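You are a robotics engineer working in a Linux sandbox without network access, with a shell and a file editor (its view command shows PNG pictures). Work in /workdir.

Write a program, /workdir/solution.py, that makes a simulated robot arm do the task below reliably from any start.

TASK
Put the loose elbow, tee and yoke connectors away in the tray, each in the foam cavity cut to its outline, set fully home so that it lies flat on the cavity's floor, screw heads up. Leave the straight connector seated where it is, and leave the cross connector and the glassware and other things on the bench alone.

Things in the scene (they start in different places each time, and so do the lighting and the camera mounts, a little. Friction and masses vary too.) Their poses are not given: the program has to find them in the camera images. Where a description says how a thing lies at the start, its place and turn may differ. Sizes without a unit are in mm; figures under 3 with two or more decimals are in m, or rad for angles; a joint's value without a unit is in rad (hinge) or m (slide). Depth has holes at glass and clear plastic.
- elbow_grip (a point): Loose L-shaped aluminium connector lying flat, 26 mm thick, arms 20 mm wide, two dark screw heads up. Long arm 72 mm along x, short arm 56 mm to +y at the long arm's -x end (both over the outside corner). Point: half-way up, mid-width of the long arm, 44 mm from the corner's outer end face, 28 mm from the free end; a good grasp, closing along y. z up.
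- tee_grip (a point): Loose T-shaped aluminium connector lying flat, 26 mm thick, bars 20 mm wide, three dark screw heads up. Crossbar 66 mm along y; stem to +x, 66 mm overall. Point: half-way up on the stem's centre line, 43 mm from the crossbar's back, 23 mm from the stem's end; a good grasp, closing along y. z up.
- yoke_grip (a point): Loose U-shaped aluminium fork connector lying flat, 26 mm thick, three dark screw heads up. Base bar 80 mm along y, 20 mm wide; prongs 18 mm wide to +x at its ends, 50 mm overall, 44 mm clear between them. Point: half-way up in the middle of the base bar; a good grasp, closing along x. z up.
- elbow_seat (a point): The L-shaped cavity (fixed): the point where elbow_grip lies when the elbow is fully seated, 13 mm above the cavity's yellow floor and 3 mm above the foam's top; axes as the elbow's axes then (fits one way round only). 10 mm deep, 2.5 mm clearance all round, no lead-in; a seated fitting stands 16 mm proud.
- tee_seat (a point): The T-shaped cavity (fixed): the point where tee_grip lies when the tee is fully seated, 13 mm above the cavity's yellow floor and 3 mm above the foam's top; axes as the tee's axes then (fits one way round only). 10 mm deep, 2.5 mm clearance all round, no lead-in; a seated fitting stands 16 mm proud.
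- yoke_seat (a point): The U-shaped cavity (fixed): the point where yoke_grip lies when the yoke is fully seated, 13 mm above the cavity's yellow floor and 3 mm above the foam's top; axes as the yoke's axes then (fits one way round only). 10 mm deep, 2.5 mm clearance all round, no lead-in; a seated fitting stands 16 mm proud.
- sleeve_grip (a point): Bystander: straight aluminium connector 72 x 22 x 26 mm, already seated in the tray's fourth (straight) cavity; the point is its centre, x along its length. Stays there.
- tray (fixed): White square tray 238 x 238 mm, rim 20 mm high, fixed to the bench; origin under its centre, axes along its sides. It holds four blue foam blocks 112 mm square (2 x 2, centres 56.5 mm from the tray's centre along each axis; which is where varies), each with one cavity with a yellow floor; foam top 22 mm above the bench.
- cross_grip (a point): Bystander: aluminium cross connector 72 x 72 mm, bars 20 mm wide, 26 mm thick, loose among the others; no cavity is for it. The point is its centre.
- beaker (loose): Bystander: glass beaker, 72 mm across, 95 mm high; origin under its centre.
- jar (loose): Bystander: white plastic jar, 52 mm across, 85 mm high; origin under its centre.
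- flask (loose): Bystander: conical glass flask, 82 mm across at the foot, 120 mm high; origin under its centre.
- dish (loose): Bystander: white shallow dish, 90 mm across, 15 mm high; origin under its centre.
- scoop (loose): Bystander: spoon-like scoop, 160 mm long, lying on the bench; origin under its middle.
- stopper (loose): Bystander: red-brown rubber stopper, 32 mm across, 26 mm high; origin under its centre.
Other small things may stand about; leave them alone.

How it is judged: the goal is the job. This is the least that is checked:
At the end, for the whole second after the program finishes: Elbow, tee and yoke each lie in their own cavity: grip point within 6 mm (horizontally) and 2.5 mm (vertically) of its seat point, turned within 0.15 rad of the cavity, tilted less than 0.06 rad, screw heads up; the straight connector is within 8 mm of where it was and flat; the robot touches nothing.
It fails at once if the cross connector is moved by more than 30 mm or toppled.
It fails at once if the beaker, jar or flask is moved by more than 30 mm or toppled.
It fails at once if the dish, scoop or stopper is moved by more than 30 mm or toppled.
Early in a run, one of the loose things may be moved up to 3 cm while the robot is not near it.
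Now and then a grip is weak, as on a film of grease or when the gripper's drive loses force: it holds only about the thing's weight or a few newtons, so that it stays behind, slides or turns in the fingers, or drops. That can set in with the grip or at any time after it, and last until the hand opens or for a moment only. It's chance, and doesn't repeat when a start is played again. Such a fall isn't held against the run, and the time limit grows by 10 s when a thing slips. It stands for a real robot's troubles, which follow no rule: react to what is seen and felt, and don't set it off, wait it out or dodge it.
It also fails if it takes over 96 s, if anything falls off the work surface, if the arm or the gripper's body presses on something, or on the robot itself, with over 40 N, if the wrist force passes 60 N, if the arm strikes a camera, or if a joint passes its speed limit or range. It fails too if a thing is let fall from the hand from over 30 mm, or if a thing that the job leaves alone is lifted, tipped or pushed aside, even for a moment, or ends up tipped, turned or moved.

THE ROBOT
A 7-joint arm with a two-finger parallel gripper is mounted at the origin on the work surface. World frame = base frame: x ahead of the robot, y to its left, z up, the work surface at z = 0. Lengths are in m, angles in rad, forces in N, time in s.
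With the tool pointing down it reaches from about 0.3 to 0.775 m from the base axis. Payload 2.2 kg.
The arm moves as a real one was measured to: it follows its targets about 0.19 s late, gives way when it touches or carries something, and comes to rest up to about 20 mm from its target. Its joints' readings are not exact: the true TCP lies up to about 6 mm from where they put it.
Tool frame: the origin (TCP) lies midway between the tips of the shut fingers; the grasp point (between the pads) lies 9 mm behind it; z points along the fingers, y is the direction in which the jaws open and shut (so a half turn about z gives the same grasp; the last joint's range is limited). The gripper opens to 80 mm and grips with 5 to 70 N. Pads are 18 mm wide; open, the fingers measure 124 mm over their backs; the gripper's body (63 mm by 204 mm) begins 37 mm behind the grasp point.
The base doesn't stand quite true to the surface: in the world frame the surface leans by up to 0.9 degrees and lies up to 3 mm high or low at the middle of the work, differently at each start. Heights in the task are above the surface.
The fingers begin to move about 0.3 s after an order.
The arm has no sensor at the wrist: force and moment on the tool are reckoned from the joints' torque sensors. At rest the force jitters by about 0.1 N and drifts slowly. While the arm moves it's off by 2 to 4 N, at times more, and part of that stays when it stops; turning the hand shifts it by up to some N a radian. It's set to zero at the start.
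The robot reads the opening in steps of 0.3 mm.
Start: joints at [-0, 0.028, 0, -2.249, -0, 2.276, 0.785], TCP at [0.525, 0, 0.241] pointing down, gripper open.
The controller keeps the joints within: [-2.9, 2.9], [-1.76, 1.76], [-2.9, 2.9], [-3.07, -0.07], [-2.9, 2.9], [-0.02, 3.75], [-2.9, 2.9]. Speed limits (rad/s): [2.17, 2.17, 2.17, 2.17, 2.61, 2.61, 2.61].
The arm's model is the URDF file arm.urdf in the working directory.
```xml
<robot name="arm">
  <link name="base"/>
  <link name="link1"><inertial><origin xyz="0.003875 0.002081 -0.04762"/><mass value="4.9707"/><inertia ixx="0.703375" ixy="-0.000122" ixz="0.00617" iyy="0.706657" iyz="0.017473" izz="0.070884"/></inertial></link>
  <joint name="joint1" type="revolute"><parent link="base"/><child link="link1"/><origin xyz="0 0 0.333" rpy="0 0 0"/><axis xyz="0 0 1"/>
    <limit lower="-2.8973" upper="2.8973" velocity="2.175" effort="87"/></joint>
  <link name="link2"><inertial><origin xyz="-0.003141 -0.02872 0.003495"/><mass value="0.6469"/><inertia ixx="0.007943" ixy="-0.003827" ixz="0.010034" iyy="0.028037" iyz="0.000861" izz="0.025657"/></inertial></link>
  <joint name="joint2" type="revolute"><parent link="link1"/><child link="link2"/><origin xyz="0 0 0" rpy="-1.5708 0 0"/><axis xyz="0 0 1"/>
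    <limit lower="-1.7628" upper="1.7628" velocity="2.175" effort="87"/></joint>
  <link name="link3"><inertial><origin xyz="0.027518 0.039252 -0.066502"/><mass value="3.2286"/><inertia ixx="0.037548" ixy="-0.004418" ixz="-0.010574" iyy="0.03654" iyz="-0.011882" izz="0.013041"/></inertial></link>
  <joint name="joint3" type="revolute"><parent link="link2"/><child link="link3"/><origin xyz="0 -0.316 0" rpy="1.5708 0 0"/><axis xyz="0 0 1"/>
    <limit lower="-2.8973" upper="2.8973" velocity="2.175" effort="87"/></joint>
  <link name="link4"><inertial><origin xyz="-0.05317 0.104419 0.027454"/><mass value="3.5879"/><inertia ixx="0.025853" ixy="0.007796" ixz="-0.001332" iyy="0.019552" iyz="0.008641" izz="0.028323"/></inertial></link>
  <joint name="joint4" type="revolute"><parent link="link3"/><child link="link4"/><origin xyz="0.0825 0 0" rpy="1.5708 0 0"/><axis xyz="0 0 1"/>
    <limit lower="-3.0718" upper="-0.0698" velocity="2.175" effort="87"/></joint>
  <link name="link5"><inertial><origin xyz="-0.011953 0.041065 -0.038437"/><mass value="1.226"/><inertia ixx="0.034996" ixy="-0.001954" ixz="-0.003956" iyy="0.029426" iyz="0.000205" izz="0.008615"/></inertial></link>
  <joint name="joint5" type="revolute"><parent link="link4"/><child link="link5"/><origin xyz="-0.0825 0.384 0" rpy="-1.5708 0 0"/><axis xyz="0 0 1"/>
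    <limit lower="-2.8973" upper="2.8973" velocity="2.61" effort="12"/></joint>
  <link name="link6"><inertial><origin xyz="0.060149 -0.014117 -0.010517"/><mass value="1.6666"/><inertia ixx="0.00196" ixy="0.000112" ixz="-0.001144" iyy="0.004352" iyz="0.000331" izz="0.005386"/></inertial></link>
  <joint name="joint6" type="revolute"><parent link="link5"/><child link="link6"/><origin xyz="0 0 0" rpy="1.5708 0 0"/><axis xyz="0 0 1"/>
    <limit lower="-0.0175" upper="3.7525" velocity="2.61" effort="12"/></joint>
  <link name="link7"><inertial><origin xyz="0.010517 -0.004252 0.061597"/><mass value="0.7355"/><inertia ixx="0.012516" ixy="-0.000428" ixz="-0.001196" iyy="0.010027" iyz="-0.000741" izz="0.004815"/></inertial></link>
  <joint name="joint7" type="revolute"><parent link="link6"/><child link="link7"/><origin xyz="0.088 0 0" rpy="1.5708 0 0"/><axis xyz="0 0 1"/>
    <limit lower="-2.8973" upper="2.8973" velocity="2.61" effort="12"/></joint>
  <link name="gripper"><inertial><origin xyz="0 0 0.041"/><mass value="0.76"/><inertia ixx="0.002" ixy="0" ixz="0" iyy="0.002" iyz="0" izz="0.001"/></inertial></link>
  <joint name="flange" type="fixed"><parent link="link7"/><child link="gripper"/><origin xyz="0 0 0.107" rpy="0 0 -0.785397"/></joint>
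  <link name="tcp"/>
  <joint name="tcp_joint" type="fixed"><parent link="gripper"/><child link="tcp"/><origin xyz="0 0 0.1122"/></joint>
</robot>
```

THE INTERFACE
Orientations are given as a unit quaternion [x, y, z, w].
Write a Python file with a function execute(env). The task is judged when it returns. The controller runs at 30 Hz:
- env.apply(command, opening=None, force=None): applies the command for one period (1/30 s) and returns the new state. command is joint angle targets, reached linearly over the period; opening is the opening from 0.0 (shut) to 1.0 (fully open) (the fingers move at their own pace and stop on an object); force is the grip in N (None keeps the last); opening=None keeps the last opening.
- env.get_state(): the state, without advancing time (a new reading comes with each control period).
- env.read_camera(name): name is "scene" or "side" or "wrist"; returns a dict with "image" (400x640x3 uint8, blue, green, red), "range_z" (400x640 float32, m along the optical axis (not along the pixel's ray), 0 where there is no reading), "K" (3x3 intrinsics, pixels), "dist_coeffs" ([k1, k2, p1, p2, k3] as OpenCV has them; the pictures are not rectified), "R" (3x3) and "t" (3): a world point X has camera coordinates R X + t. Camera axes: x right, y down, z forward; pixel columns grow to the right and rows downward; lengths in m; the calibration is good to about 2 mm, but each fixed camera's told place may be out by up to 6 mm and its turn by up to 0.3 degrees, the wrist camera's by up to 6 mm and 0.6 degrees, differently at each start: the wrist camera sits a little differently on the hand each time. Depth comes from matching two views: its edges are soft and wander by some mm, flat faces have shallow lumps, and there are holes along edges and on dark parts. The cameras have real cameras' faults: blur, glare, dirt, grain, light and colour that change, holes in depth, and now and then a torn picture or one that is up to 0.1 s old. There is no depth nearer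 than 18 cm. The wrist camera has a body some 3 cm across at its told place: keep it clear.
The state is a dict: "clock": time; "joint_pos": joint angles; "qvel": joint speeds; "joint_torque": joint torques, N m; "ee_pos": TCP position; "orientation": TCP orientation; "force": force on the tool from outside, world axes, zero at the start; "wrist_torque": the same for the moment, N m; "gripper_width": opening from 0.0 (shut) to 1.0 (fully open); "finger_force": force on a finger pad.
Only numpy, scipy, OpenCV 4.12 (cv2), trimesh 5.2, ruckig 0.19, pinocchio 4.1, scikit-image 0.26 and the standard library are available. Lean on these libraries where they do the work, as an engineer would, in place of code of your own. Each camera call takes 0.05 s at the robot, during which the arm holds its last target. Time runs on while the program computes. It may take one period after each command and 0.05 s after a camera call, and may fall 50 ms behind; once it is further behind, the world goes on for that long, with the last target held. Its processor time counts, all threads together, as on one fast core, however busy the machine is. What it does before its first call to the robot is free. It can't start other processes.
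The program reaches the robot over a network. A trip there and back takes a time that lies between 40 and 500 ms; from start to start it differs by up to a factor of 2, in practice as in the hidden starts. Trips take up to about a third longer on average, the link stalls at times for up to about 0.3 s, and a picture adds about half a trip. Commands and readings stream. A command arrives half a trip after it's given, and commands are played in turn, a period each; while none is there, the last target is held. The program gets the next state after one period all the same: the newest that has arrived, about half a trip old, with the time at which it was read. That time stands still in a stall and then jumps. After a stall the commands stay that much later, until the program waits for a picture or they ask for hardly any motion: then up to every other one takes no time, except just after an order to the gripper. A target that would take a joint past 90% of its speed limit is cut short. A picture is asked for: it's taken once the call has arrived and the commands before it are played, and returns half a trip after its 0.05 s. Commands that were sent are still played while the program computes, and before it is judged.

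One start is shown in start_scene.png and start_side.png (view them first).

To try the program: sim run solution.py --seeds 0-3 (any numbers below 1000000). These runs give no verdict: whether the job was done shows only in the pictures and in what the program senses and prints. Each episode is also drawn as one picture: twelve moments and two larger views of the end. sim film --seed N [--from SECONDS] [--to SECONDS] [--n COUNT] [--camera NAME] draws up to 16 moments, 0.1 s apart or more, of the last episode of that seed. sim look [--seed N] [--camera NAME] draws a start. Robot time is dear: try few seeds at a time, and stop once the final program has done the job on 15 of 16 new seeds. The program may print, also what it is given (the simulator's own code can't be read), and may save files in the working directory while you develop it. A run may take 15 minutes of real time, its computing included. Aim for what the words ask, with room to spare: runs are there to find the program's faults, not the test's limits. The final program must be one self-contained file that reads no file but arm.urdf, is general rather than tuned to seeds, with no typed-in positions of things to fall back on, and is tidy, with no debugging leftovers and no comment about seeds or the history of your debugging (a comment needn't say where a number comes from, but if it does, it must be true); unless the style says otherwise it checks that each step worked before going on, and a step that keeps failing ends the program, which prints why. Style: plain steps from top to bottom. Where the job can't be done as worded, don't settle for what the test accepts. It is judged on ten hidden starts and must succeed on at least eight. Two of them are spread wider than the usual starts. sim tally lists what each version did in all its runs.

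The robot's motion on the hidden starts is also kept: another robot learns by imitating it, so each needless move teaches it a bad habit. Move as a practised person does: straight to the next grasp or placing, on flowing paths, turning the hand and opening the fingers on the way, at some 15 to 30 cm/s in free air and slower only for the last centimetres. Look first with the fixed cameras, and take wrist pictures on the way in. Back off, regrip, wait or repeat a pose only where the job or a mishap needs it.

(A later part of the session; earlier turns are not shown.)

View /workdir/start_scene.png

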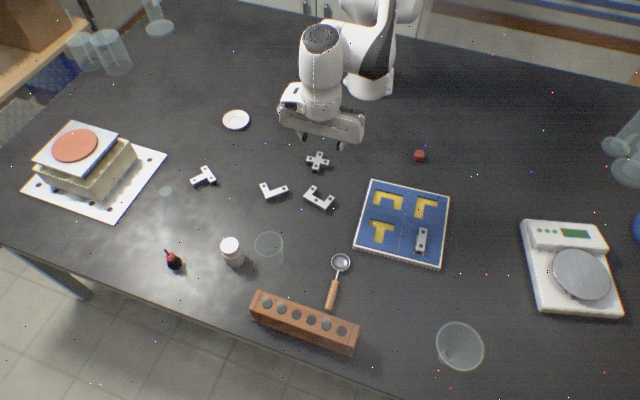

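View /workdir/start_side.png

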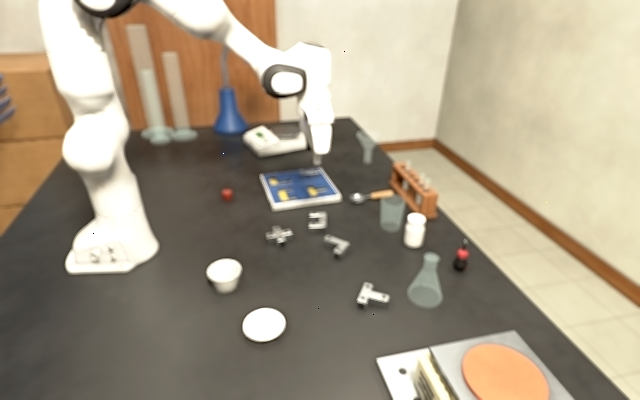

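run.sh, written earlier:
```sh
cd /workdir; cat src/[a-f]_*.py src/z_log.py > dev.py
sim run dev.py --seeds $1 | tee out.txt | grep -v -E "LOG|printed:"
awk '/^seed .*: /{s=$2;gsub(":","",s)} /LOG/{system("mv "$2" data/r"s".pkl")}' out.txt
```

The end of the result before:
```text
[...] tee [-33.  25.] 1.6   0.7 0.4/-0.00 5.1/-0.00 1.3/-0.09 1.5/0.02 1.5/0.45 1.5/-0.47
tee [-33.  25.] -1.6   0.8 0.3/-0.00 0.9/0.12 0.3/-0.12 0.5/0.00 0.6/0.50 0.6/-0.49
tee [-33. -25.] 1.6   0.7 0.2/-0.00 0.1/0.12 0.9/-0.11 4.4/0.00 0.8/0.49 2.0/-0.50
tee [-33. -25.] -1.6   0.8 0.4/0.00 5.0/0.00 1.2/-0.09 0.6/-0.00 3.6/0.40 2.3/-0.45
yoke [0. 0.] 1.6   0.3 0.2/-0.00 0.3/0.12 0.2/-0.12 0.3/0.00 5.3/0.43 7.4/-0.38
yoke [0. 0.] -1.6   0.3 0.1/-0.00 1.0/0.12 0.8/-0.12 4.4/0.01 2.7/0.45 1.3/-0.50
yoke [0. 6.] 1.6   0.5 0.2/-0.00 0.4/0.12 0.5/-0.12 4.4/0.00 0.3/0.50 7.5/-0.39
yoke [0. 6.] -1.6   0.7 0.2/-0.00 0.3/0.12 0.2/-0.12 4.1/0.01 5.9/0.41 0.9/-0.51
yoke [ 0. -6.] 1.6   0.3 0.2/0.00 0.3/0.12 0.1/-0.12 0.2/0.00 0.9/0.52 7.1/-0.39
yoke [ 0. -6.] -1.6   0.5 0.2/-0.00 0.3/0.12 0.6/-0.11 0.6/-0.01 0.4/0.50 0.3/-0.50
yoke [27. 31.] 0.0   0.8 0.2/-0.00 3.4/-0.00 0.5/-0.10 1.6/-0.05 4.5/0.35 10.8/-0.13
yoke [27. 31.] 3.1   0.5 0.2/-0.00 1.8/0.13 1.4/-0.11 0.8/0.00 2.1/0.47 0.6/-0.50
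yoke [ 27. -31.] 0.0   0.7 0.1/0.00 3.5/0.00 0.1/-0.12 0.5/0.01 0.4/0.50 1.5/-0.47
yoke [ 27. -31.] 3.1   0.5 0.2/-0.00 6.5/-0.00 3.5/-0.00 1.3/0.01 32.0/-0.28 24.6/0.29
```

```bash
cd /workdir; export OMP_NUM_THREADS=1 OPENBLAS_NUM_THREADS=1; bash run.sh 24 | grep -v final
cat > drop_hook.py <<'E'

_D=dict(n=0,left=0)
_ap=_Env.apply
def _apply(s,q,o=None,f=None):
    a=_A[0];tray=_LOG['notes'][0]['tray'] if _LOG['notes'] else None
    if a.load>0 and tray is not None and not _D['left'] and _D.get('done',0)<2:
        y=a.station[1]-tray[1,3]
        if (y>-.30 and a.station[2]>.07) if _D.get('done',0)==0 else (y>-.13 and a.station[2]>.09 and _D['n']>250):
            _D['left']=7;_D['done']=_D.get('done',0)+1;_D['n']=0;print(_t(),'FORCED DROP')
    _D['n']+=1
    if _D['left']:_D['left']-=1;o=.29
    return _ap(s,q,o,f)
_Env.apply=_apply
E
sed 's#src/z_log.py > dev.py#src/z_log.py drop_hook.py > dev_drop.py#; s#run dev.py#run dev_drop.py#' run.sh > rundrop.sh; bash rundrop.sh 13,15,17 | grep -v -E "final|inhand"
```

```text
seed 24: ran (37.08 s, 0.82 s of it while the program computed)
  peaks (forces smoothed over 0.04 s; joint_speed as a share of its limit): {'wrist_N': 7.59, 'joint_speed': 0.67}
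      5.2 yoke grip [ -0.1   0.4 -12.2] err [ 0.   0.4  0.3 -1. ] moved [2. 3.] room [50. 50. 36. 50.] sw 0.0 ff 50
      8.2  inhand [ 0.7  0.5 -4.8 -8.8 16.8] hover err [ 0.5  0.5 -0.1 -2.1]
     10.4  release err [ 0.3  0.6  3.4 -0.6]
     16.2 elbow grip [ -4.9   0.1 -12.1] err [-0.1  0.1  0.4 -0.5] moved [28. -1.] room [34. 37. 31. 50.] sw 0.0 ff 43
     19.2  inhand [ 1.7  0.7 -0.  -3.   1.2] hover err [ 0.9  0.4  0.  -6.3]
     21.1  release err [-0.2  0.   4.4  0. ]
     27.5 tee grip [-32.8 -24.6 -11.6] err [ 0.4 -0.2  0.9  0.2] moved [0. 0.] room [50. 50. 50. 35.] sw 0.0 ff 50
     30.8  inhand [ 0.6  0.6 -0.3 -2.8 -3.4] hover err [-0.5 -0.3  1.8  1.1]
     32.9  release err [1.6 1.  4.6 0.3]
    Elbow, tee and yoke are seated.
seed 24 drawn, picture: /workdir/pics/film_45_24.png
1 run
seed 13: ran (12.49 s, 0.44 s of it while the program computed)
  peaks (forces smoothed over 0.04 s; joint_speed as a share of its limit): {'wrist_N': 2.63, 'joint_speed': 0.66}
      4.8 elbow grip [ -4.9  -0.1 -12.1] err [ 0.1  0.   0.4 -0.1] moved [ 2. -0.] room [48. 44. 41. 50.] sw 0.0 ff 50
    The elbow has slipped out of the fingers.
      8.9 elbow grip [ -5.   -0.1 -12.1] err [ 0.1 -0.1  0.4 -0.3] moved [ 1. -0.] room [36. 39. 36. 50.] sw 0.0 ff 50
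      9.8 FORCED DROP
    The elbow has slipped out of the fingers.
    Traceback (most recent call last):
      File "/workdir/dev_drop.py", line 1233, in put_away
        elif place(arm, camera, layout, name, held):
             ~~~~~^^^^^^^^^^^^^^^^^^^^^^^^^^^^^^^^^
      File "/workdir/dev_drop.py", line 1192, in place
        move_holding(arm, path_across(arm.station, above, obstacles, first=slowly))
        ~~~~~~~~~~~~^^^^^^^^^^^^^^^^^^^^^^^^^^^^^^^^^^^^^^^^^^^^^^^^^^^^^^^^^^^^^^^
      File "/workdir/dev_drop.py", line 1136, in move_holding
        raise Slipped(track[0])
    program.Slipped: [0.45930233 0.0537594  0.11259531]
    
    During handling of the above exception, another exception occurred:
    
    Traceback (most recent call last):
      File "/workdir/dev_drop.py", line 1300, in execute
        try:_ex(_Env(env))
            ~~~^^^^^^^^^^^
      File "/workdir/dev_drop.py", line 1279, in execute
        do_job(Arm(env, model))
        ~~~~~~^^^^^^^^^^^^^^^^^
      File "/workdir/dev_drop.py", line 1260, in do_job
        put_away(arm, camera, layout, name)
        ~~~~~~~~^^^^^^^^^^^^^^^^^^^^^^^^^^^
      File "/workdir/dev_drop.py", line 1239, in put_away
        search(arm, camera, layout, name, [slip.where, grasp.station])
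        ~~~~~~^^^^^^^^^^^^^^^^^^^^^^^^^^^^^^^^^^^^^^^^^^^^^^^^^^^^^^^^
      File "/workdir/dev_drop.py", line 1329, in search
        print(_t(),' SEARCH',n,np.round(s,3));r=_se(a,c,l,n,s);print(_t(),' found',l.parts[n][:3,3].round(3),tilt_of(l.parts[n][:3,2]).round(2));return r
                               ~~~~~~~~^^^^^
    ValueError: setting an array element with a sequence. The requested array has an inhomogeneous shape after 1 dimensions. The detected shape was (2,) + inhomogeneous part.
    
seed 15: ran (9.44 s, 0.38 s of it while the program computed)
  peaks (forces smoothed over 0.04 s; joint_speed as a share of its limit): {'wrist_N': 2.68, 'joint_speed': 0.35}
      5.0 elbow grip [ -5.1   0.  -12.3] err [-0.   0.1  0.2  0.4] moved [ -7. -24.] room [35. 28. 32. 50.] sw 0.0 ff 43
      6.3 FORCED DROP
    The elbow has slipped out of the fingers.
    Traceback (most recent call last):
      File "/workdir/dev_drop.py", line 1233, in put_away
        elif place(arm, camera, layout, name, held):
             ~~~~~^^^^^^^^^^^^^^^^^^^^^^^^^^^^^^^^^
      File "/workdir/dev_drop.py", line 1192, in place
        move_holding(arm, path_across(arm.station, above, obstacles, first=slowly))
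        ~~~~~~~~~~~~^^^^^^^^^^^^^^^^^^^^^^^^^^^^^^^^^^^^^^^^^^^^^^^^^^^^^^^^^^^^^^^
      File "/workdir/dev_drop.py", line 1136, in move_holding
        raise Slipped(track[0])
    program.Slipped: [0.43068761 0.0842812  0.12520434]
    
    During handling of the above exception, another exception occurred:
    
    Traceback (most recent call last):
      File "/workdir/dev_drop.py", line 1300, in execute
        try:_ex(_Env(env))
            ~~~^^^^^^^^^^^
      File "/workdir/dev_drop.py", line 1279, in execute
        do_job(Arm(env, model))
        ~~~~~~^^^^^^^^^^^^^^^^^
      File "/workdir/dev_drop.py", line 1260, in do_job
        put_away(arm, camera, layout, name)
        ~~~~~~~~^^^^^^^^^^^^^^^^^^^^^^^^^^^
      File "/workdir/dev_drop.py", line 1239, in put_away
        search(arm, camera, layout, name, [slip.where, grasp.station])
        ~~~~~~^^^^^^^^^^^^^^^^^^^^^^^^^^^^^^^^^^^^^^^^^^^^^^^^^^^^^^^^
      File "/workdir/dev_drop.py", line 1329, in search
        print(_t(),' SEARCH',n,np.round(s,3));r=_se(a,c,l,n,s);print(_t(),' found',l.parts[n][:3,3].round(3),tilt_of(l.parts[n][:3,2]).round(2));return r
                               ~~~~~~~~^^^^^
    ValueError: setting an array element with a sequence. The requested array has an inhomogeneous shape after 1 dimensions. The detected shape was (2,) + inhomogeneous part.
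    
seed 17: ran (8.51 s, 0.4 s of it while the program computed)
  peaks (forces smoothed over 0.04 s; joint_speed as a share of its limit): {'wrist_N': 2.67, 'joint_speed': 0.65}
      4.8 elbow grip [ -5.3  -0.1 -11.8] err [0.  0.3 0.7 0.2] moved [-5. -1.] room [30. 35. 50. 50.] sw 0.0 ff 41
      5.7 FORCED DROP
    The elbow has slipped out of the fingers.
    Traceback (most recent call last):
      File "/workdir/dev_drop.py", line 1233, in put_away
        elif place(arm, camera, layout, name, held):
             ~~~~~^^^^^^^^^^^^^^^^^^^^^^^^^^^^^^^^^
      File "/workdir/dev_drop.py", line 1192, in place
        move_holding(arm, path_across(arm.station, above, obstacles, first=slowly))
        ~~~~~~~~~~~~^^^^^^^^^^^^^^^^^^^^^^^^^^^^^^^^^^^^^^^^^^^^^^^^^^^^^^^^^^^^^^^
      File "/workdir/dev_drop.py", line 1136, in move_holding
        raise Slipped(track[0])
    program.Slipped: [0.50975164 0.08630485 0.11799913]
    
    During handling of the above exception, another exception occurred:
    
    Traceback (most recent call last):
      File "/workdir/dev_drop.py", line 1300, in execute
        try:_ex(_Env(env))
            ~~~^^^^^^^^^^^
      File "/workdir/dev_drop.py", line 1279, in execute
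        do_job(Arm(env, model))
        ~~~~~~^^^^^^^^^^^^^^^^^
      File "/workdir/dev_drop.py", line 1260, in do_job
        put_away(arm, camera, layout, name)
        ~~~~~~~~^^^^^^^^^^^^^^^^^^^^^^^^^^^
      File "/workdir/dev_drop.py", line 1239, in put_away
        search(arm, camera, layout, name, [slip.where, grasp.station])
        ~~~~~~^^^^^^^^^^^^^^^^^^^^^^^^^^^^^^^^^^^^^^^^^^^^^^^^^^^^^^^^
      File "/workdir/dev_drop.py", line 1329, in search
        print(_t(),' SEARCH',n,np.round(s,3));r=_se(a,c,l,n,s);print(_t(),' found',l.parts[n][:3,3].round(3),tilt_of(l.parts[n][:3,2]).round(2));return r
                               ~~~~~~~~^^^^^
    ValueError: setting an array element with a sequence. The requested array has an inhomogeneous shape after 1 dimensions. The detected shape was (2,) + inhomogeneous part.
    
seed 13 drawn, picture: /workdir/pics/film_48_13.png
seed 15 drawn, picture: /workdir/pics/film_48_15.png
seed 17 drawn, picture: /workdir/pics/film_48_17.png
3 run
```

```bash
cd /workdir; export OMP_NUM_THREADS=1 OPENBLAS_NUM_THREADS=1; sed -i 's/\[slip.where, grasp.station\]/[slip.where, grasp.station[:3]]/' src/f_job.py; python -c "
import cv2,numpy as np
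cv2.imwrite('p.png',np.vstack([cv2.imread(f'pics/film_48_{s}.png')[675:] for s in (13,15,17)]))"; bash rundrop.sh 13,15,17 | grep -v -E "final|inhand"
```

View /workdir/p.png

```text
seed 13: ran (10.03 s, 0.47 s of it while the program computed)
  peaks (forces smoothed over 0.04 s; joint_speed as a share of its limit): {'wrist_N': 2.63, 'joint_speed': 0.66}
      4.8 elbow grip [ -4.9  -0.1 -12.1] err [ 0.1 -0.   0.4 -0.3] moved [ 2. -1.] room [48. 44. 41. 50.] sw 0.0 ff 50
      5.7 FORCED DROP
    The elbow has slipped out of the fingers.
      6.8  SEARCH elbow [[ 0.46   0.061  0.114]
     [ 0.431 -0.126  0.014]]
    Stopped: the elbow lies with its screw heads down.
seed 15: ran (72.37 s, 1.93 s of it while the program computed)
  peaks (forces smoothed over 0.04 s; joint_speed as a share of its limit): {'wrist_N': 6.33, 'joint_speed': 0.75}
      5.0 elbow grip [ -5.1   0.  -12.3] err [-0.   0.1  0.2  0.6] moved [ -7. -24.] room [35. 28. 33. 50.] sw 0.0 ff 50
    The elbow has slipped out of the fingers.
      9.8 elbow grip [ -5.1  -0.4 -11.9] err [-0.4 -0.1  0.6 -0.4] moved [ 1. -1.] room [35. 29. 32. 50.] sw 0.0 ff 42
     11.1 FORCED DROP
    The elbow has slipped out of the fingers.
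     12.5  SEARCH elbow [[ 0.432  0.086  0.124]
     [ 0.528 -0.204  0.014]]
     14.3  found [0.445 0.101 0.026] [-0.  0.]
     17.5 elbow grip [ -4.9  -0.1 -12.2] err [-0.  -0.1  0.3 -0. ] moved [-2. -1.] room [48. 41. 36. 50.] sw 0.0 ff 50
     21.4  release err [0.8 0.3 3.9 0. ]
     27.1 tee grip [ -4.8   0.1 -12. ] err [ 0.1  0.2  0.5 -0.5] moved [ 3. -3.] room [50. 50. 50. 50.] sw 0.0 ff 50
     29.3 FORCED DROP
    The tee has slipped out of the fingers.
     30.5  SEARCH tee [[ 0.429  0.251  0.133]
     [ 0.456 -0.271  0.014]]
     32.1  found [0.458 0.281 0.048] [ 0.13 -0.09]
     35.3 tee grip [ -5.2  -0.6 -12.4] err [-0.3 -0.5  0.   1.6] moved [-2.  1.] room [ 7.  8. 32. 50.] sw 0.0 ff 50
    The tee has shifted in the fingers.
     40.8  release err [-0.  -0.3  2.   1.2]
     44.5 tee grip [ -4.9  -0.3 -12.2] err [ 0.  -0.4  0.3  1. ] moved [ 0. -1.] room [ 8.  9. 33. 50.] sw 0.0 ff 50
    The tee has shifted in the fingers.
     49.9  release err [-0.  -0.3  1.8  1.2]
     53.6 tee grip [ -4.8  -0.2 -11.9] err [ 0.1 -0.3  0.5  1. ] moved [ 0. -0.] room [ 8.  9. 33. 50.] sw 0.0 ff 49
     57.4  release err [ 0.6  0.5  4.6 -0. ]
     63.5 yoke grip [ -0.3   1.  -12. ] err [-1.  -0.   0.5 -0.9] moved [-0.  0.] room [50. 50. 24. 50.] sw 0.0 ff 40
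     68.2  release err [ 0.6 -0.   3.5 -0.4]
    Elbow, tee and yoke are seated.
seed 17: ran (51.43 s, 1.05 s of it while the program computed)
  peaks (forces smoothed over 0.04 s; joint_speed as a share of its limit): {'wrist_N': 7.55, 'joint_speed': 0.68}
      4.8 elbow grip [ -5.3  -0.1 -11.8] err [0.  0.3 0.7 0.2] moved [-5. -1.] room [29. 33. 48. 50.] sw 0.0 ff 50
    The elbow has slipped out of the fingers.
      9.3 elbow grip [ -5.4   0.6 -11.3] err [ 0.7  0.1  1.2 -0.3] moved [ 1. -1.] room [32. 36. 50. 50.] sw 0.0 ff 50
     10.2 FORCED DROP
    The elbow has slipped out of the fingers.
     11.4  SEARCH elbow [[ 0.514  0.094  0.12 ]
     [ 0.436 -0.083  0.014]]
     12.8  found [0.525 0.088 0.026] [-0.  0.]
     16.0 elbow grip [ -5.6  -0.6 -12.6] err [-0.8 -0.  -0.1 -0.5] moved [0. 1.] room [50. 50. 36. 50.] sw 0.0 ff 50
     19.9  release err [ 0.1 -0.1  3.8 -0.1]
     25.1 tee grip [ -3.9  -0.3 -12.5] err [-1.   0.5 -0.  -1.2] moved [15. 14.] room [36. 38. 41. 50.] sw 0.0 ff 50
     27.5 FORCED DROP
    The tee has slipped out of the fingers.
     28.5  SEARCH tee [[ 0.437  0.254  0.145]
     [ 0.618 -0.215  0.014]]
     29.9  found [0.451 0.263 0.048] [-0.  0.]
     32.9 tee grip [ -4.7  -0.1 -12.1] err [ 0.3 -0.   0.4  0.5] moved [-1. -1.] room [13. 29. 50. 50.] sw 0.0 ff 50
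     36.3  release err [ 0.6  0.5  4.1 -1.7]
     41.7 yoke grip [  0.7   0.2 -12.4] err [-0.6  0.3  0.1  0.1] moved [-1.  0.] room [50. 50. 42. 50.] sw 0.0 ff 44
     47.1  release err [ 0.3  0.7  4.2 -0.4]
    Elbow, tee and yoke are seated.
seed 13 drawn, picture: /workdir/pics/film_51_13.png
seed 15 drawn, picture: /workdir/pics/film_51_15.png
seed 17 drawn, picture: /workdir/pics/film_51_17.png
3 run
```

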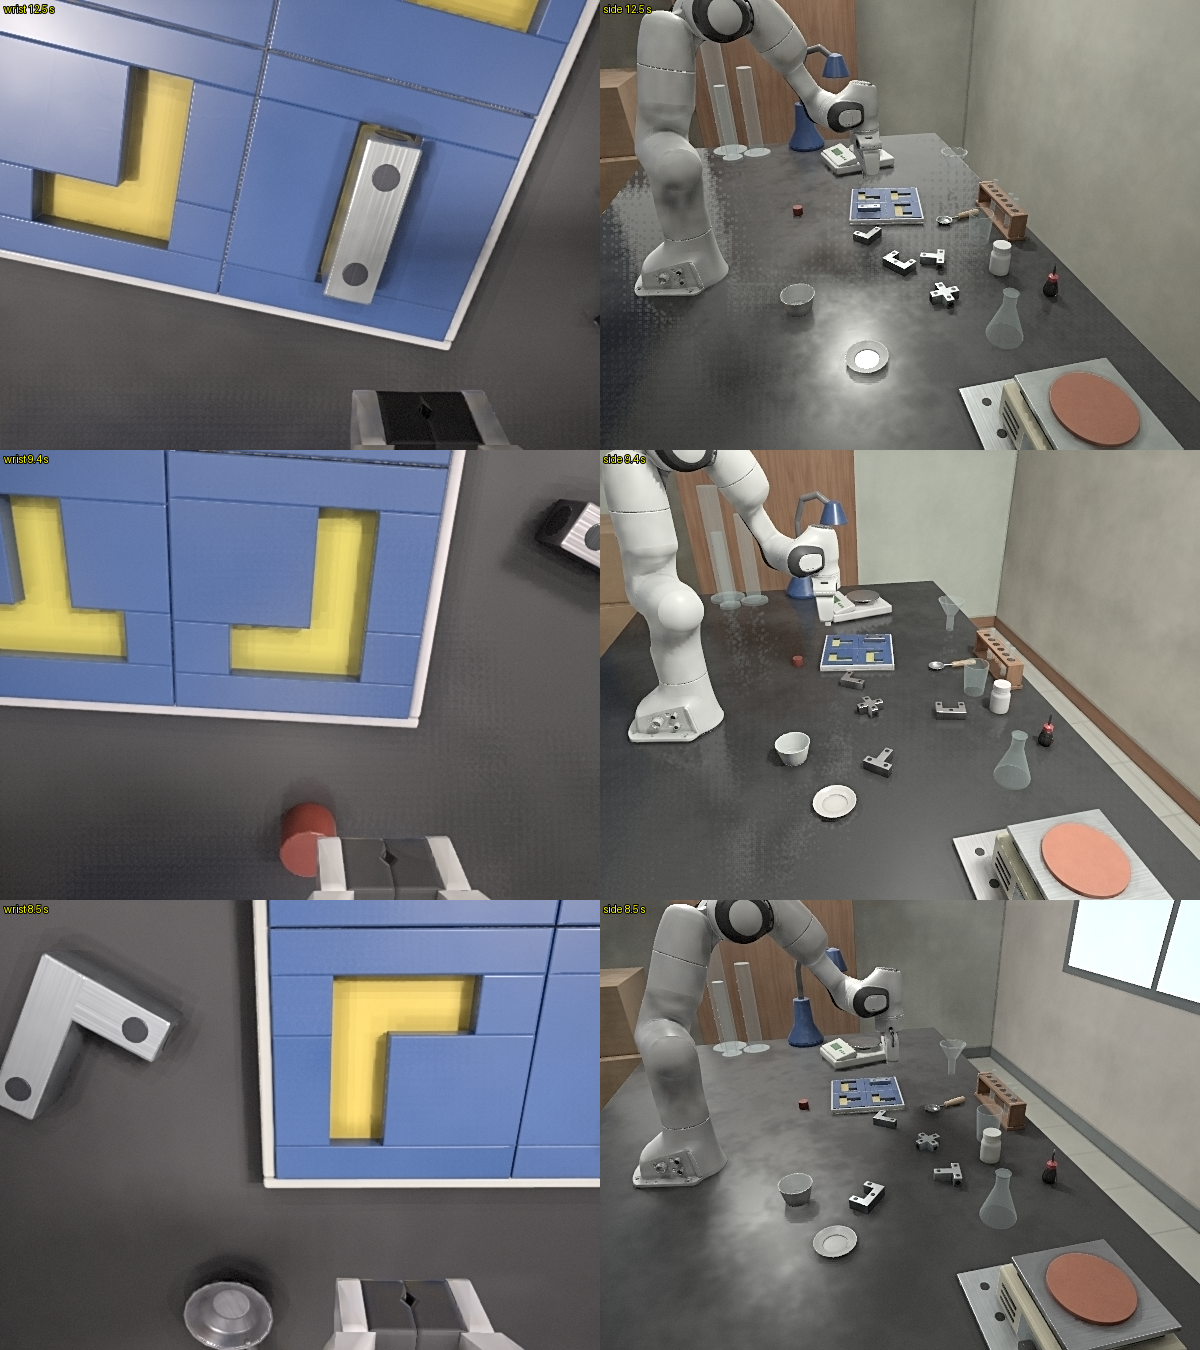

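```bash
cd /workdir && wc -l src/*.py && cat src/a_head.py src/b_survey.py
```

```bash
cd /workdir && cat src/c_arm.py src/d_wrist.py
```

```bash
cd /workdir && cat src/e_plan.py; cat src/z_log.py run.sh rundrop.sh drop_hook.py ed.py
```

```bash
cd /workdir && cat src/f_job.py; sim tally
```

```text
  253 src/a_head.py
  151 src/b_survey.py
  152 src/c_arm.py
  237 src/d_wrist.py
  158 src/e_plan.py
  331 src/f_job.py
   55 src/z_log.py
 1337 total
"""Put the elbow, tee and yoke connectors away in their foam cavities.

The fixed cameras give the layout. One wrist picture on the way in to each grasp and each cavity gives the
last millimetres. Poses are 4x4 matrices in the bench frame (z = 0 on the bench) unless said otherwise.
"""
from collections import deque, namedtuple
from itertools import chain, islice, permutations, product

import cv2
import numpy as np
import pinocchio as pin
from scipy import ndimage
from scipy.optimize import least_squares

cv2.setNumThreads(1)
MM = 1e-3
DT = 1 / 30

# ---------------------------------------------------------------- the things

JOB = ("elbow", "tee", "yoke")
THICKNESS = 26 * MM
FOAM_TOP = 22 * MM
CAVITY_FLOOR = 12 * MM
CAVITY_GAP = 2.5 * MM
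TRAY_SIDE = 238 * MM
BLOCK_OFFSET = 56.5 * MM

# Anticlockwise outlines. A part's frame has its origin on the top face, over the grip point.
OUTLINE = {name: np.array(corners) * MM for name, corners in {
    "elbow": [(-44, -10), (28, -10), (28, 10), (-24, 10), (-24, 46), (-44, 46)],
    "tee": [(-43, -33), (-23, -33), (-23, -10), (23, -10), (23, 10), (-23, 10), (-23, 33), (-43, 33)],
    "yoke": [(-10, -40), (40, -40), (40, -22), (10, -22), (10, 22), (40, 22), (40, 40), (-10, 40)],
    "cross": [(-36, -10), (-10, -10), (-10, -36), (10, -36), (10, -10), (36, -10),
              (36, 10), (10, 10), (10, 36), (-10, 36), (-10, 10), (-36, 10)],
}.items()}
SCREWS = {name: np.array(heads) * MM for name, heads in {
    "elbow": [(16, 0), (-34, 35)], "tee": [(13, 0), (-33, 21), (-33, -21)], "yoke": [(0, 0), (27, 31), (27, -31)],
}.items()}


class Failure(Exception):
    """A step that cannot be made to work."""


# ---------------------------------------------------------------- geometry

def pose(position=(0, 0, 0), yaw=0.0, tilt=(0, 0)):
    """A pose turned by yaw about z and then leant by the rotation vector (tilt x, tilt y, 0)."""
    T = np.eye(4)
    T[:3, :3] = pin.exp3(np.array([tilt[0], tilt[1], 0.0])) @ pin.exp3(np.array([0.0, 0.0, yaw]))
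    T[:3, 3] = position
    return T


def tilt_of(normal):
    """The lean that takes z to the given unit normal."""
    return np.array([-normal[1], normal[0]]) / np.sinc(np.arccos(np.clip(normal[2], -1, 1)) / np.pi)


def yaw_of(T):
    upright = pose(tilt=-tilt_of(T[:3, 2])) @ T
    return np.arctan2(upright[1, 0], upright[0, 0])


def wrap(angle):
    return (angle + np.pi) % (2 * np.pi) - np.pi


def inverse(T):
    return np.linalg.inv(T)


def transform(T, points):
    return points @ T[:3, :3].T.astype(points.dtype) + T[:3, 3].astype(points.dtype)


def at_height(xy, z):
    return np.concatenate([xy, np.broadcast_to(z, xy.shape[:-1])[..., None]], -1)


def grid(x0, x1, y0, y1, step):
    """Cell centres of a plan: rows run along x and columns along y."""
    return np.stack(np.meshgrid(np.arange(x0, x1, step), np.arange(y0, y1, step), indexing="ij"), -1)


def grid_about(centre, reach, step):
    return grid(centre[0] - reach, centre[0] + reach, centre[1] - reach, centre[1] + reach, step)


def circle(count):
    angles = np.arange(count) * 2 * np.pi / count
    return np.c_[np.cos(angles), np.sin(angles)]


def grown(outline, margin):
    """A right-angled outline moved outwards by the margin."""
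    edges = np.roll(outline, -1, 0) - outline
    normals = np.c_[edges[:, 1], -edges[:, 0]] / np.linalg.norm(edges, axis=1, keepdims=True)
    return outline + margin * (normals + np.roll(normals, 1, 0))


def fit_plane(points, near, bands):
    """The plane through most of the points, as a pose at the foot of `near`; None if too few points."""
    points = points[np.isfinite(points[:, 2])].astype(float)
    if len(points) < 50:
        return None
    A = np.c_[points[:, :2] - near[:2], np.ones(len(points))]
    k = np.array([0, 0, np.median(points[:, 2])])
    for band in bands:
        on = np.abs(A @ k - points[:, 2]) < band
        if on.sum() < 50:
            return None
        k = np.linalg.lstsq(A[on], points[on, 2], rcond=None)[0]
    normal = np.array([-k[0], -k[1], 1])
    return pose((near[0], near[1], k[2]), tilt=tilt_of(normal / np.linalg.norm(normal)))


class Shape:
    """A right-angled outline, with its signed distance field and its stencils for matching."""
    REACH, FINE = 90 * MM, 0.5 * MM
    CELL, BAND = 3 * MM, 9 * MM
    YAWS = np.arange(48) * 2 * np.pi / 48

    def __init__(self, outline):
        self.middle = (outline.min(0) + outline.max(0)) / 2
        contour = (outline / MM).astype(np.float32)
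        cells = grid_about((0, 0), self.REACH, self.FINE) / MM
        self.field = -MM * np.array([[cv2.pointPolygonTest(contour, tuple(c), True) for c in row] for row in cells])
        offsets = np.moveaxis(np.mgrid[-19:20, -19:20], 0, -1) * self.CELL
        stencils = []
        for yaw in self.YAWS:
            d = self.distance(offsets @ pose(yaw=yaw)[:2, :2] + self.middle)
            inside = np.clip(0.5 - d / self.CELL, 0, 1)
            around = np.clip(0.5 - (d - self.BAND) / self.CELL, 0, 1) - inside
            stencils.append((inside - around).ravel() / (inside + around).sum())
        self.stencils = np.float32(stencils)

    def distance(self, xy):
        """Distance to the outline, negative inside."""
        index = np.moveaxis((xy[..., :2] + self.REACH) / self.FINE, -1, 0)
        return ndimage.map_coordinates(self.field, index, order=1, mode="nearest")

    def match(self, evidence, cells, centre, reach):
        """Best score (at most 1) and flat pose near centre, in a plan of evidence that is +1 on the shape, -1 off it."""
        i, j = np.round((centre[:2] - cells[0, 0]) / self.CELL).astype(int)
        n = int(reach / self.CELL)
        size = 2 * (n + 19) + 1
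        patch = cv2.warpAffine(evidence, np.float32([[1, 0, n + 19 - j], [0, 1, n + 19 - i]]), (size, size))
        scores = np.lib.stride_tricks.sliding_window_view(patch, (39, 39)).reshape(-1, 39 * 39) @ self.stencils.T
        a, b, k = np.unravel_index(scores.argmax(), (2 * n + 1, 2 * n + 1, len(self.YAWS)))
        middle = cells[0, 0] + self.CELL * np.array([i + a - n, j + b - n])
        return scores.max(), pose((*middle, 0), self.YAWS[k]) @ pose((*-self.middle, 0))

    def refine(self, guess, inside, outside):
        """Shift and turn the guess until the points `inside` are in the outline and those `outside` are out of it.

        Returns the pose and the share of the points near the outline that are still on the wrong side.
        """
        sets = []
        for points, side in ((inside, 1), (outside, -1)):
            local = transform(inverse(guess), points)[:, :2]
            local = local[np.abs(self.distance(local)) < 7 * MM]
            sets.append(at_height(local[::len(local) // 2500 + 1], side))
        points = np.vstack(sets)
        if len(points) < 200:
            return guess, 1.0

        def wrong(p):
            local = (points[:, :2] - p[:2] * MM) @ pose(yaw=p[2] / 30)[:2, :2]
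            return points[:, 2] * self.distance(local) / MM

        p = least_squares(lambda p: np.logaddexp(0, 2 * wrong(p) + 1), np.zeros(3), loss="soft_l1", f_scale=3,
                          xtol=1e-2, ftol=1e-4, max_nfev=15).x
        return guess @ pose((p[0] * MM, p[1] * MM, 0), p[2] / 30), np.mean(wrong(p) > 1.5)


PART = {name: Shape(outline) for name, outline in OUTLINE.items()}
CAVITY = {name: Shape(grown(OUTLINE[name], CAVITY_GAP)) for name in JOB}


def middle_of(name, T):
    return transform(T, np.r_[PART[name].middle, 0])


def top_face(name, T):
    """Points all over a part's top face."""
    cells = grid_about((0, 0), 48 * MM, 4 * MM)
    return transform(T, at_height(cells[PART[name].distance(cells) < 1 * MM], 0.0))


class View:
    """A picture together with the pose of the camera that took it."""
    rays = {}

    def __init__(self, picture):
        self.image = cv2.medianBlur(picture["image"], 3)
        self.depth = picture["range_z"]
        self.K, self.distortion = np.array(picture["K"]), np.array(picture["dist_coeffs"], float)
        key = self.K.tobytes()
        if key not in View.rays:
            pixels = np.dstack(np.meshgrid(np.arange(640), np.arange(400))).astype(np.float32)
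            xy = cv2.undistortPoints(pixels.reshape(-1, 1, 2), self.K, self.distortion).reshape(400, 640, 2)
            View.rays[key] = at_height(xy, np.float32(1))
        self.local = View.rays[key] * np.where(self.depth > 0, self.depth, np.nan)[..., None]
        self.told = inverse(np.block([[np.array(picture["R"]), np.reshape(picture["t"], (3, 1))], [0, 0, 0, 1]]))
        self.place(self.told)

    def place(self, camera):
        self.camera = camera
        self.points = transform(camera, self.local.reshape(-1, 3)).reshape(self.local.shape)

    def sparse(self, step):
        points = self.points[::step, ::step].reshape(-1, 3)
        return points[np.isfinite(points[:, 2])]

    def near(self, T, radius):
        return self.points[np.hypot(self.points[..., 0] - T[0, 3], self.points[..., 1] - T[1, 3]) < radius]

    def project(self, points):
        local = transform(inverse(self.camera), points)
        xy = local[..., :2] / np.maximum(local[..., 2:], 0.01)
        r2 = np.minimum(xy[..., :1] ** 2 + xy[..., 1:] ** 2, 1.5)
        k1, k2, _, _, k3 = self.distortion
        return (xy * (1 + r2 * (k1 + r2 * (k2 + r2 * k3))) * np.diag(self.K)[:2] + self.K[:2, 2]).astype(np.float32)

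    def sample(self, layer, points):
        return cv2.remap(layer, self.project(points), None, cv2.INTER_NEAREST, borderValue=(np.nan,) * 3)

    def hit_at(self, points):
        """What the line of sight through each point ends on; NaN where there is no reading."""
        return self.sample(self.points, points)

    def colour_at(self, points):
        return cv2.remap(self.image, self.project(points), None, cv2.INTER_LINEAR).astype(np.float32)

    def glass(self):
        """The large holes in the depth, with whatever shows through an open top."""
        holes = cv2.morphologyEx(np.uint8(self.depth == 0), cv2.MORPH_OPEN, np.ones((3, 3), np.uint8))
        holes = cv2.morphologyEx(holes, cv2.MORPH_CLOSE, cv2.getStructuringElement(cv2.MORPH_ELLIPSE, (11, 11)))
        contours = cv2.findContours(holes, cv2.RETR_LIST, cv2.CHAIN_APPROX_SIMPLE)[0]
        glass = np.zeros_like(holes)
        for contour in contours:
            if 300 < cv2.contourArea(contour) < 3000:
                cv2.fillPoly(glass, [contour], 1)
        return glass > 0


def ramp(values, low, high):
    """-1 at low, +1 at high, 0 where the value is missing."""
    return np.nan_to_num(np.clip(2 * (values - low) / (high - low) - 1, -1, 1)).astype(np.float32)


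# ---------------------------------------------------------------- the fixed cameras

PLAN = grid(0.2, 0.86, -0.56, 0.6, Shape.CELL).astype(np.float32)
LEVELS = np.array([16, 30, 44, 58, 72, 86, 100, 114, 128]) * MM
TALL = 50 * MM


def find_bench(views):
    """The bench frame in the world frame."""
    planes = []
    for view in views:
        p = view.sparse(3)
        p = p[(np.hypot(p[:, 0], p[:, 1]) < 0.85) & (p[:, 0] > 0.2) & (np.abs(p[:, 2]) < 30 * MM)]
        planes.append(fit_plane(p, np.zeros(2), np.array([12, 8, 5, 5]) * MM))
    if any(plane is None for plane in planes):
        return None
    return pose(np.mean([p[:3, 3] for p in planes], 0), tilt=np.mean([tilt_of(p[:3, 2]) for p in planes], 0))


def raised(view):
    """A plan of where the camera sees something of about a part's height."""
    height = view.hit_at(at_height(PLAN, THICKNESS))[..., 2]
    return np.where(height > 55 * MM, 0, ramp(height, 4 * MM, 20 * MM))


def line_up(scene, side, bench):
    """Put both views in the bench frame, each resting on the bench, and shift them until they agree."""
    for view in (scene, side):
        view.place(inverse(bench) @ view.told)
        view.place(inverse(find_bench([view])) @ view.camera)
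    n = 7
    scores = cv2.matchTemplate(np.maximum(raised(scene), 0), np.maximum(raised(side), 0)[n:-n, n:-n], cv2.TM_CCORR)
    shift = (np.array(np.unravel_index(scores.argmax(), scores.shape)) - n) * Shape.CELL
    scene.place(pose((*-0.3 * shift, 0)) @ scene.camera)
    side.place(pose((*0.7 * shift, 0)) @ side.camera)


def yellowness(view, z):
    """A plan of yellow against blue, with the bench taken as grey."""
    colour = view.colour_at(at_height(PLAN, z))
    colour *= 100 / np.maximum(np.median(colour[::4, ::4].reshape(-1, 3), 0), 5)
    return (colour[..., 1:].mean(-1) - colour[..., 0]) / (colour.mean(-1) + 20)


def find_tray(scene):
    """The bluest tray-sized square that stands on the bench, or None."""
    blue = -yellowness(scene, FOAM_TOP)
    solid = np.uint8(cv2.blur(raised(scene), (5, 5)) > -0.2)
    solid = cv2.morphologyEx(solid, cv2.MORPH_CLOSE, np.ones((3, 3), np.uint8))
    side = int(TRAY_SIDE / Shape.CELL)
    i, j = np.unravel_index(cv2.blur(solid * (np.clip(blue, 0, 0.3) + 0.03), (side, side)).argmax(), blue.shape)
    cells = grid_about(PLAN[i, j], 0.22, 2 * Shape.CELL)
    evidence = ramp(scene.hit_at(at_height(cells, FOAM_TOP))[..., 2], 4 * MM, 14 * MM)
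    offsets = np.moveaxis(np.mgrid[-30:31, -30:31], 0, -1) * 2 * Shape.CELL
    best, tray = 0.45, None
    for yaw in np.arange(0, np.pi / 2, np.pi / 90):
        d = np.abs(offsets @ pose(yaw=yaw)[:2, :2]).max(-1) - TRAY_SIDE / 2
        stencil = (np.clip(-d / (3 * MM), -1, 1) * (np.abs(d) < 15 * MM)).astype(np.float32)
        scores = cv2.matchTemplate(evidence, stencil / np.abs(stencil).sum(), cv2.TM_CCORR)
        if scores.max() > best:
            a, b = np.unravel_index(scores.argmax(), scores.shape)
            best, tray = scores.max(), pose((*cells[a + 30, b + 30], 0), yaw)
    return tray


def over_tray(tray, points, margin=0.0):
    return np.abs(transform(inverse(tray), points)[..., :2]).max(-1) < TRAY_SIDE / 2 + margin


def find_seats(scene, tray):
    """The pose each part has when seated: the three outlines are shared out among the four foam blocks."""
    yellow = yellowness(scene, FOAM_TOP - 3 * MM)
    height = scene.hit_at(at_height(PLAN, FOAM_TOP))[..., 2]
    height -= np.nanmedian(height[over_tray(tray, at_height(PLAN, 0.0))])
    matches = []
    for corner in ((1, 1), (1, -1), (-1, 1), (-1, -1)):
        centre = transform(tray, np.r_[corner, 0] * BLOCK_OFFSET)
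        block = np.linalg.norm(PLAN - centre[:2], axis=-1) < BLOCK_OFFSET
        foam, floor = np.percentile(yellow[block], (30, 92))
        evidence = 0.7 * ramp(yellow, foam, max(floor, foam + 0.08)) + 0.3 * ramp(-height, 0, 8 * MM)
        evidence[height > 8 * MM] = -1
        matches.append({name: CAVITY[name].match(evidence, PLAN, centre, 15 * MM) for name in JOB})
    blocks = max(permutations(matches, 3), key=lambda three: sum(m[name][0] for m, name in zip(three, JOB)))
    return {name: pose((0, 0, CAVITY_FLOOR + THICKNESS)) @ m[name][1]
            for m, name in zip(blocks, JOB) if m[name][0] > 0.25}


def find_parts(scene, side, tray):
    """The connectors that lie flat on the bench: the four outlines are shared out among the raised patches."""
    solid, bright, trust = np.zeros((3, *PLAN.shape[:2]), np.float32)
    for view, weight in ((scene, 0.7), (side, 0.3)):
        weight = weight * (view.hit_at(at_height(PLAN, THICKNESS))[..., 2] < 55 * MM)
        grey = view.colour_at(at_height(PLAN, THICKNESS)).mean(-1)
        grey -= cv2.medianBlur(grey.astype(np.uint8), 41)
        contrast = np.maximum(cv2.dilate(grey, np.ones((21, 21), np.uint8)), 20)
        solid += weight * raised(view)
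        bright += weight * ramp(grey / contrast, 0.1, 0.7)
        trust += weight
    bright = np.where(cv2.blur(solid, (3, 3)) > -0.7, bright, -trust)
    evidence = (0.55 * solid + 0.45 * bright) / np.maximum(trust, 0.3)
    evidence[over_tray(tray, at_height(PLAN, 0.0), 6 * MM)] = -0.5
    blobs = cv2.GaussianBlur(np.maximum(evidence + 0.3, 0), (0, 0), 6)
    blobs[np.linalg.norm(PLAN, axis=-1) > 0.82] = 0
    peaks = np.argwhere((blobs == cv2.dilate(blobs, np.ones((11, 11), np.uint8))) & (blobs > 0.15))
    peaks = sorted(map(tuple, peaks), key=lambda peak: -blobs[peak])[:12]
    matches = [(*shape.match(evidence, PLAN, PLAN[peak], 24 * MM), name) for peak in peaks for name, shape in PART.items()]
    parts = {}
    for score, T, name in sorted(matches, key=lambda m: -m[0]):
        apart = all(np.linalg.norm((middle_of(name, T) - middle_of(*other))[:2]) > 45 * MM for other in parts.items())
        if score > 0.35 and name not in parts and apart:
            parts[name] = pose((0, 0, THICKNESS)) @ T
    return parts


def find_obstacles(views, parts):
    """The tops of all columns that no camera sees through. Glass, which gives no depth, counts as solid."""
    heights = [np.where(view.glass(), np.nan, view.points[..., 2]) for view in views]

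    def solid(cells, level):
        ends = [view.sample(height, at_height(cells, level)) for view, height in zip(views, heights)]
        return ~np.any(np.array(ends) < level - 7 * MM, axis=0)

    cells = PLAN[::2, ::2]
    standing, top = np.ones(cells.shape[:2], bool), np.zeros(cells.shape[:2])
    for level in LEVELS:
        standing = ndimage.binary_opening(standing & solid(cells, level), np.ones((2, 2)))
        top[standing] = level + 7 * MM

    # Two views leave a long wedge round a piece of glassware. The piece is the round body that fits in the wedge.
    labels, count = ndimage.label((top > 0) & (views[0].sample(np.float32(views[0].glass()), at_height(cells, LEVELS[0])) > 0))
    bodies = []
    for wedge in (labels == label for label in range(1, count + 1)):
        if 50 < wedge.sum() < 500:
            near = grid_about(cells[wedge].mean(0), 0.1, 2.5 * MM)
            radii = np.array([ndimage.distance_transform_edt(np.pad(solid(near, level), 1))[1:-1, 1:-1]
                              for level in LEVELS]) * 2.5 * MM
            i, j = np.unravel_index(radii[:5].sum(0).argmax(), near.shape[:2])
            if radii[:3, i, j].min() > 15 * MM:
                top[wedge] = 0
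                for level, radius in zip(LEVELS, radii[:, i, j]):
                    if radius > 5 * MM:
                        bodies.append(at_height(near[i, j] + (radius + 2 * MM) * circle(40), level + 7 * MM))

    # The connectors' outlines are known better than their columns.
    for name, part in parts.items():
        top[(PART[name].distance(transform(inverse(part), at_height(cells, 0.0))) < 25 * MM) & (top < 70 * MM)] = 0
        bodies.append(top_face(name, part))
    top = ndimage.grey_dilation(top, footprint=[[0, 1, 0], [1, 1, 1], [0, 1, 0]])      # soft depth edges thin things down
    return np.vstack([at_height(cells, top)[top > 0], *bodies])
```

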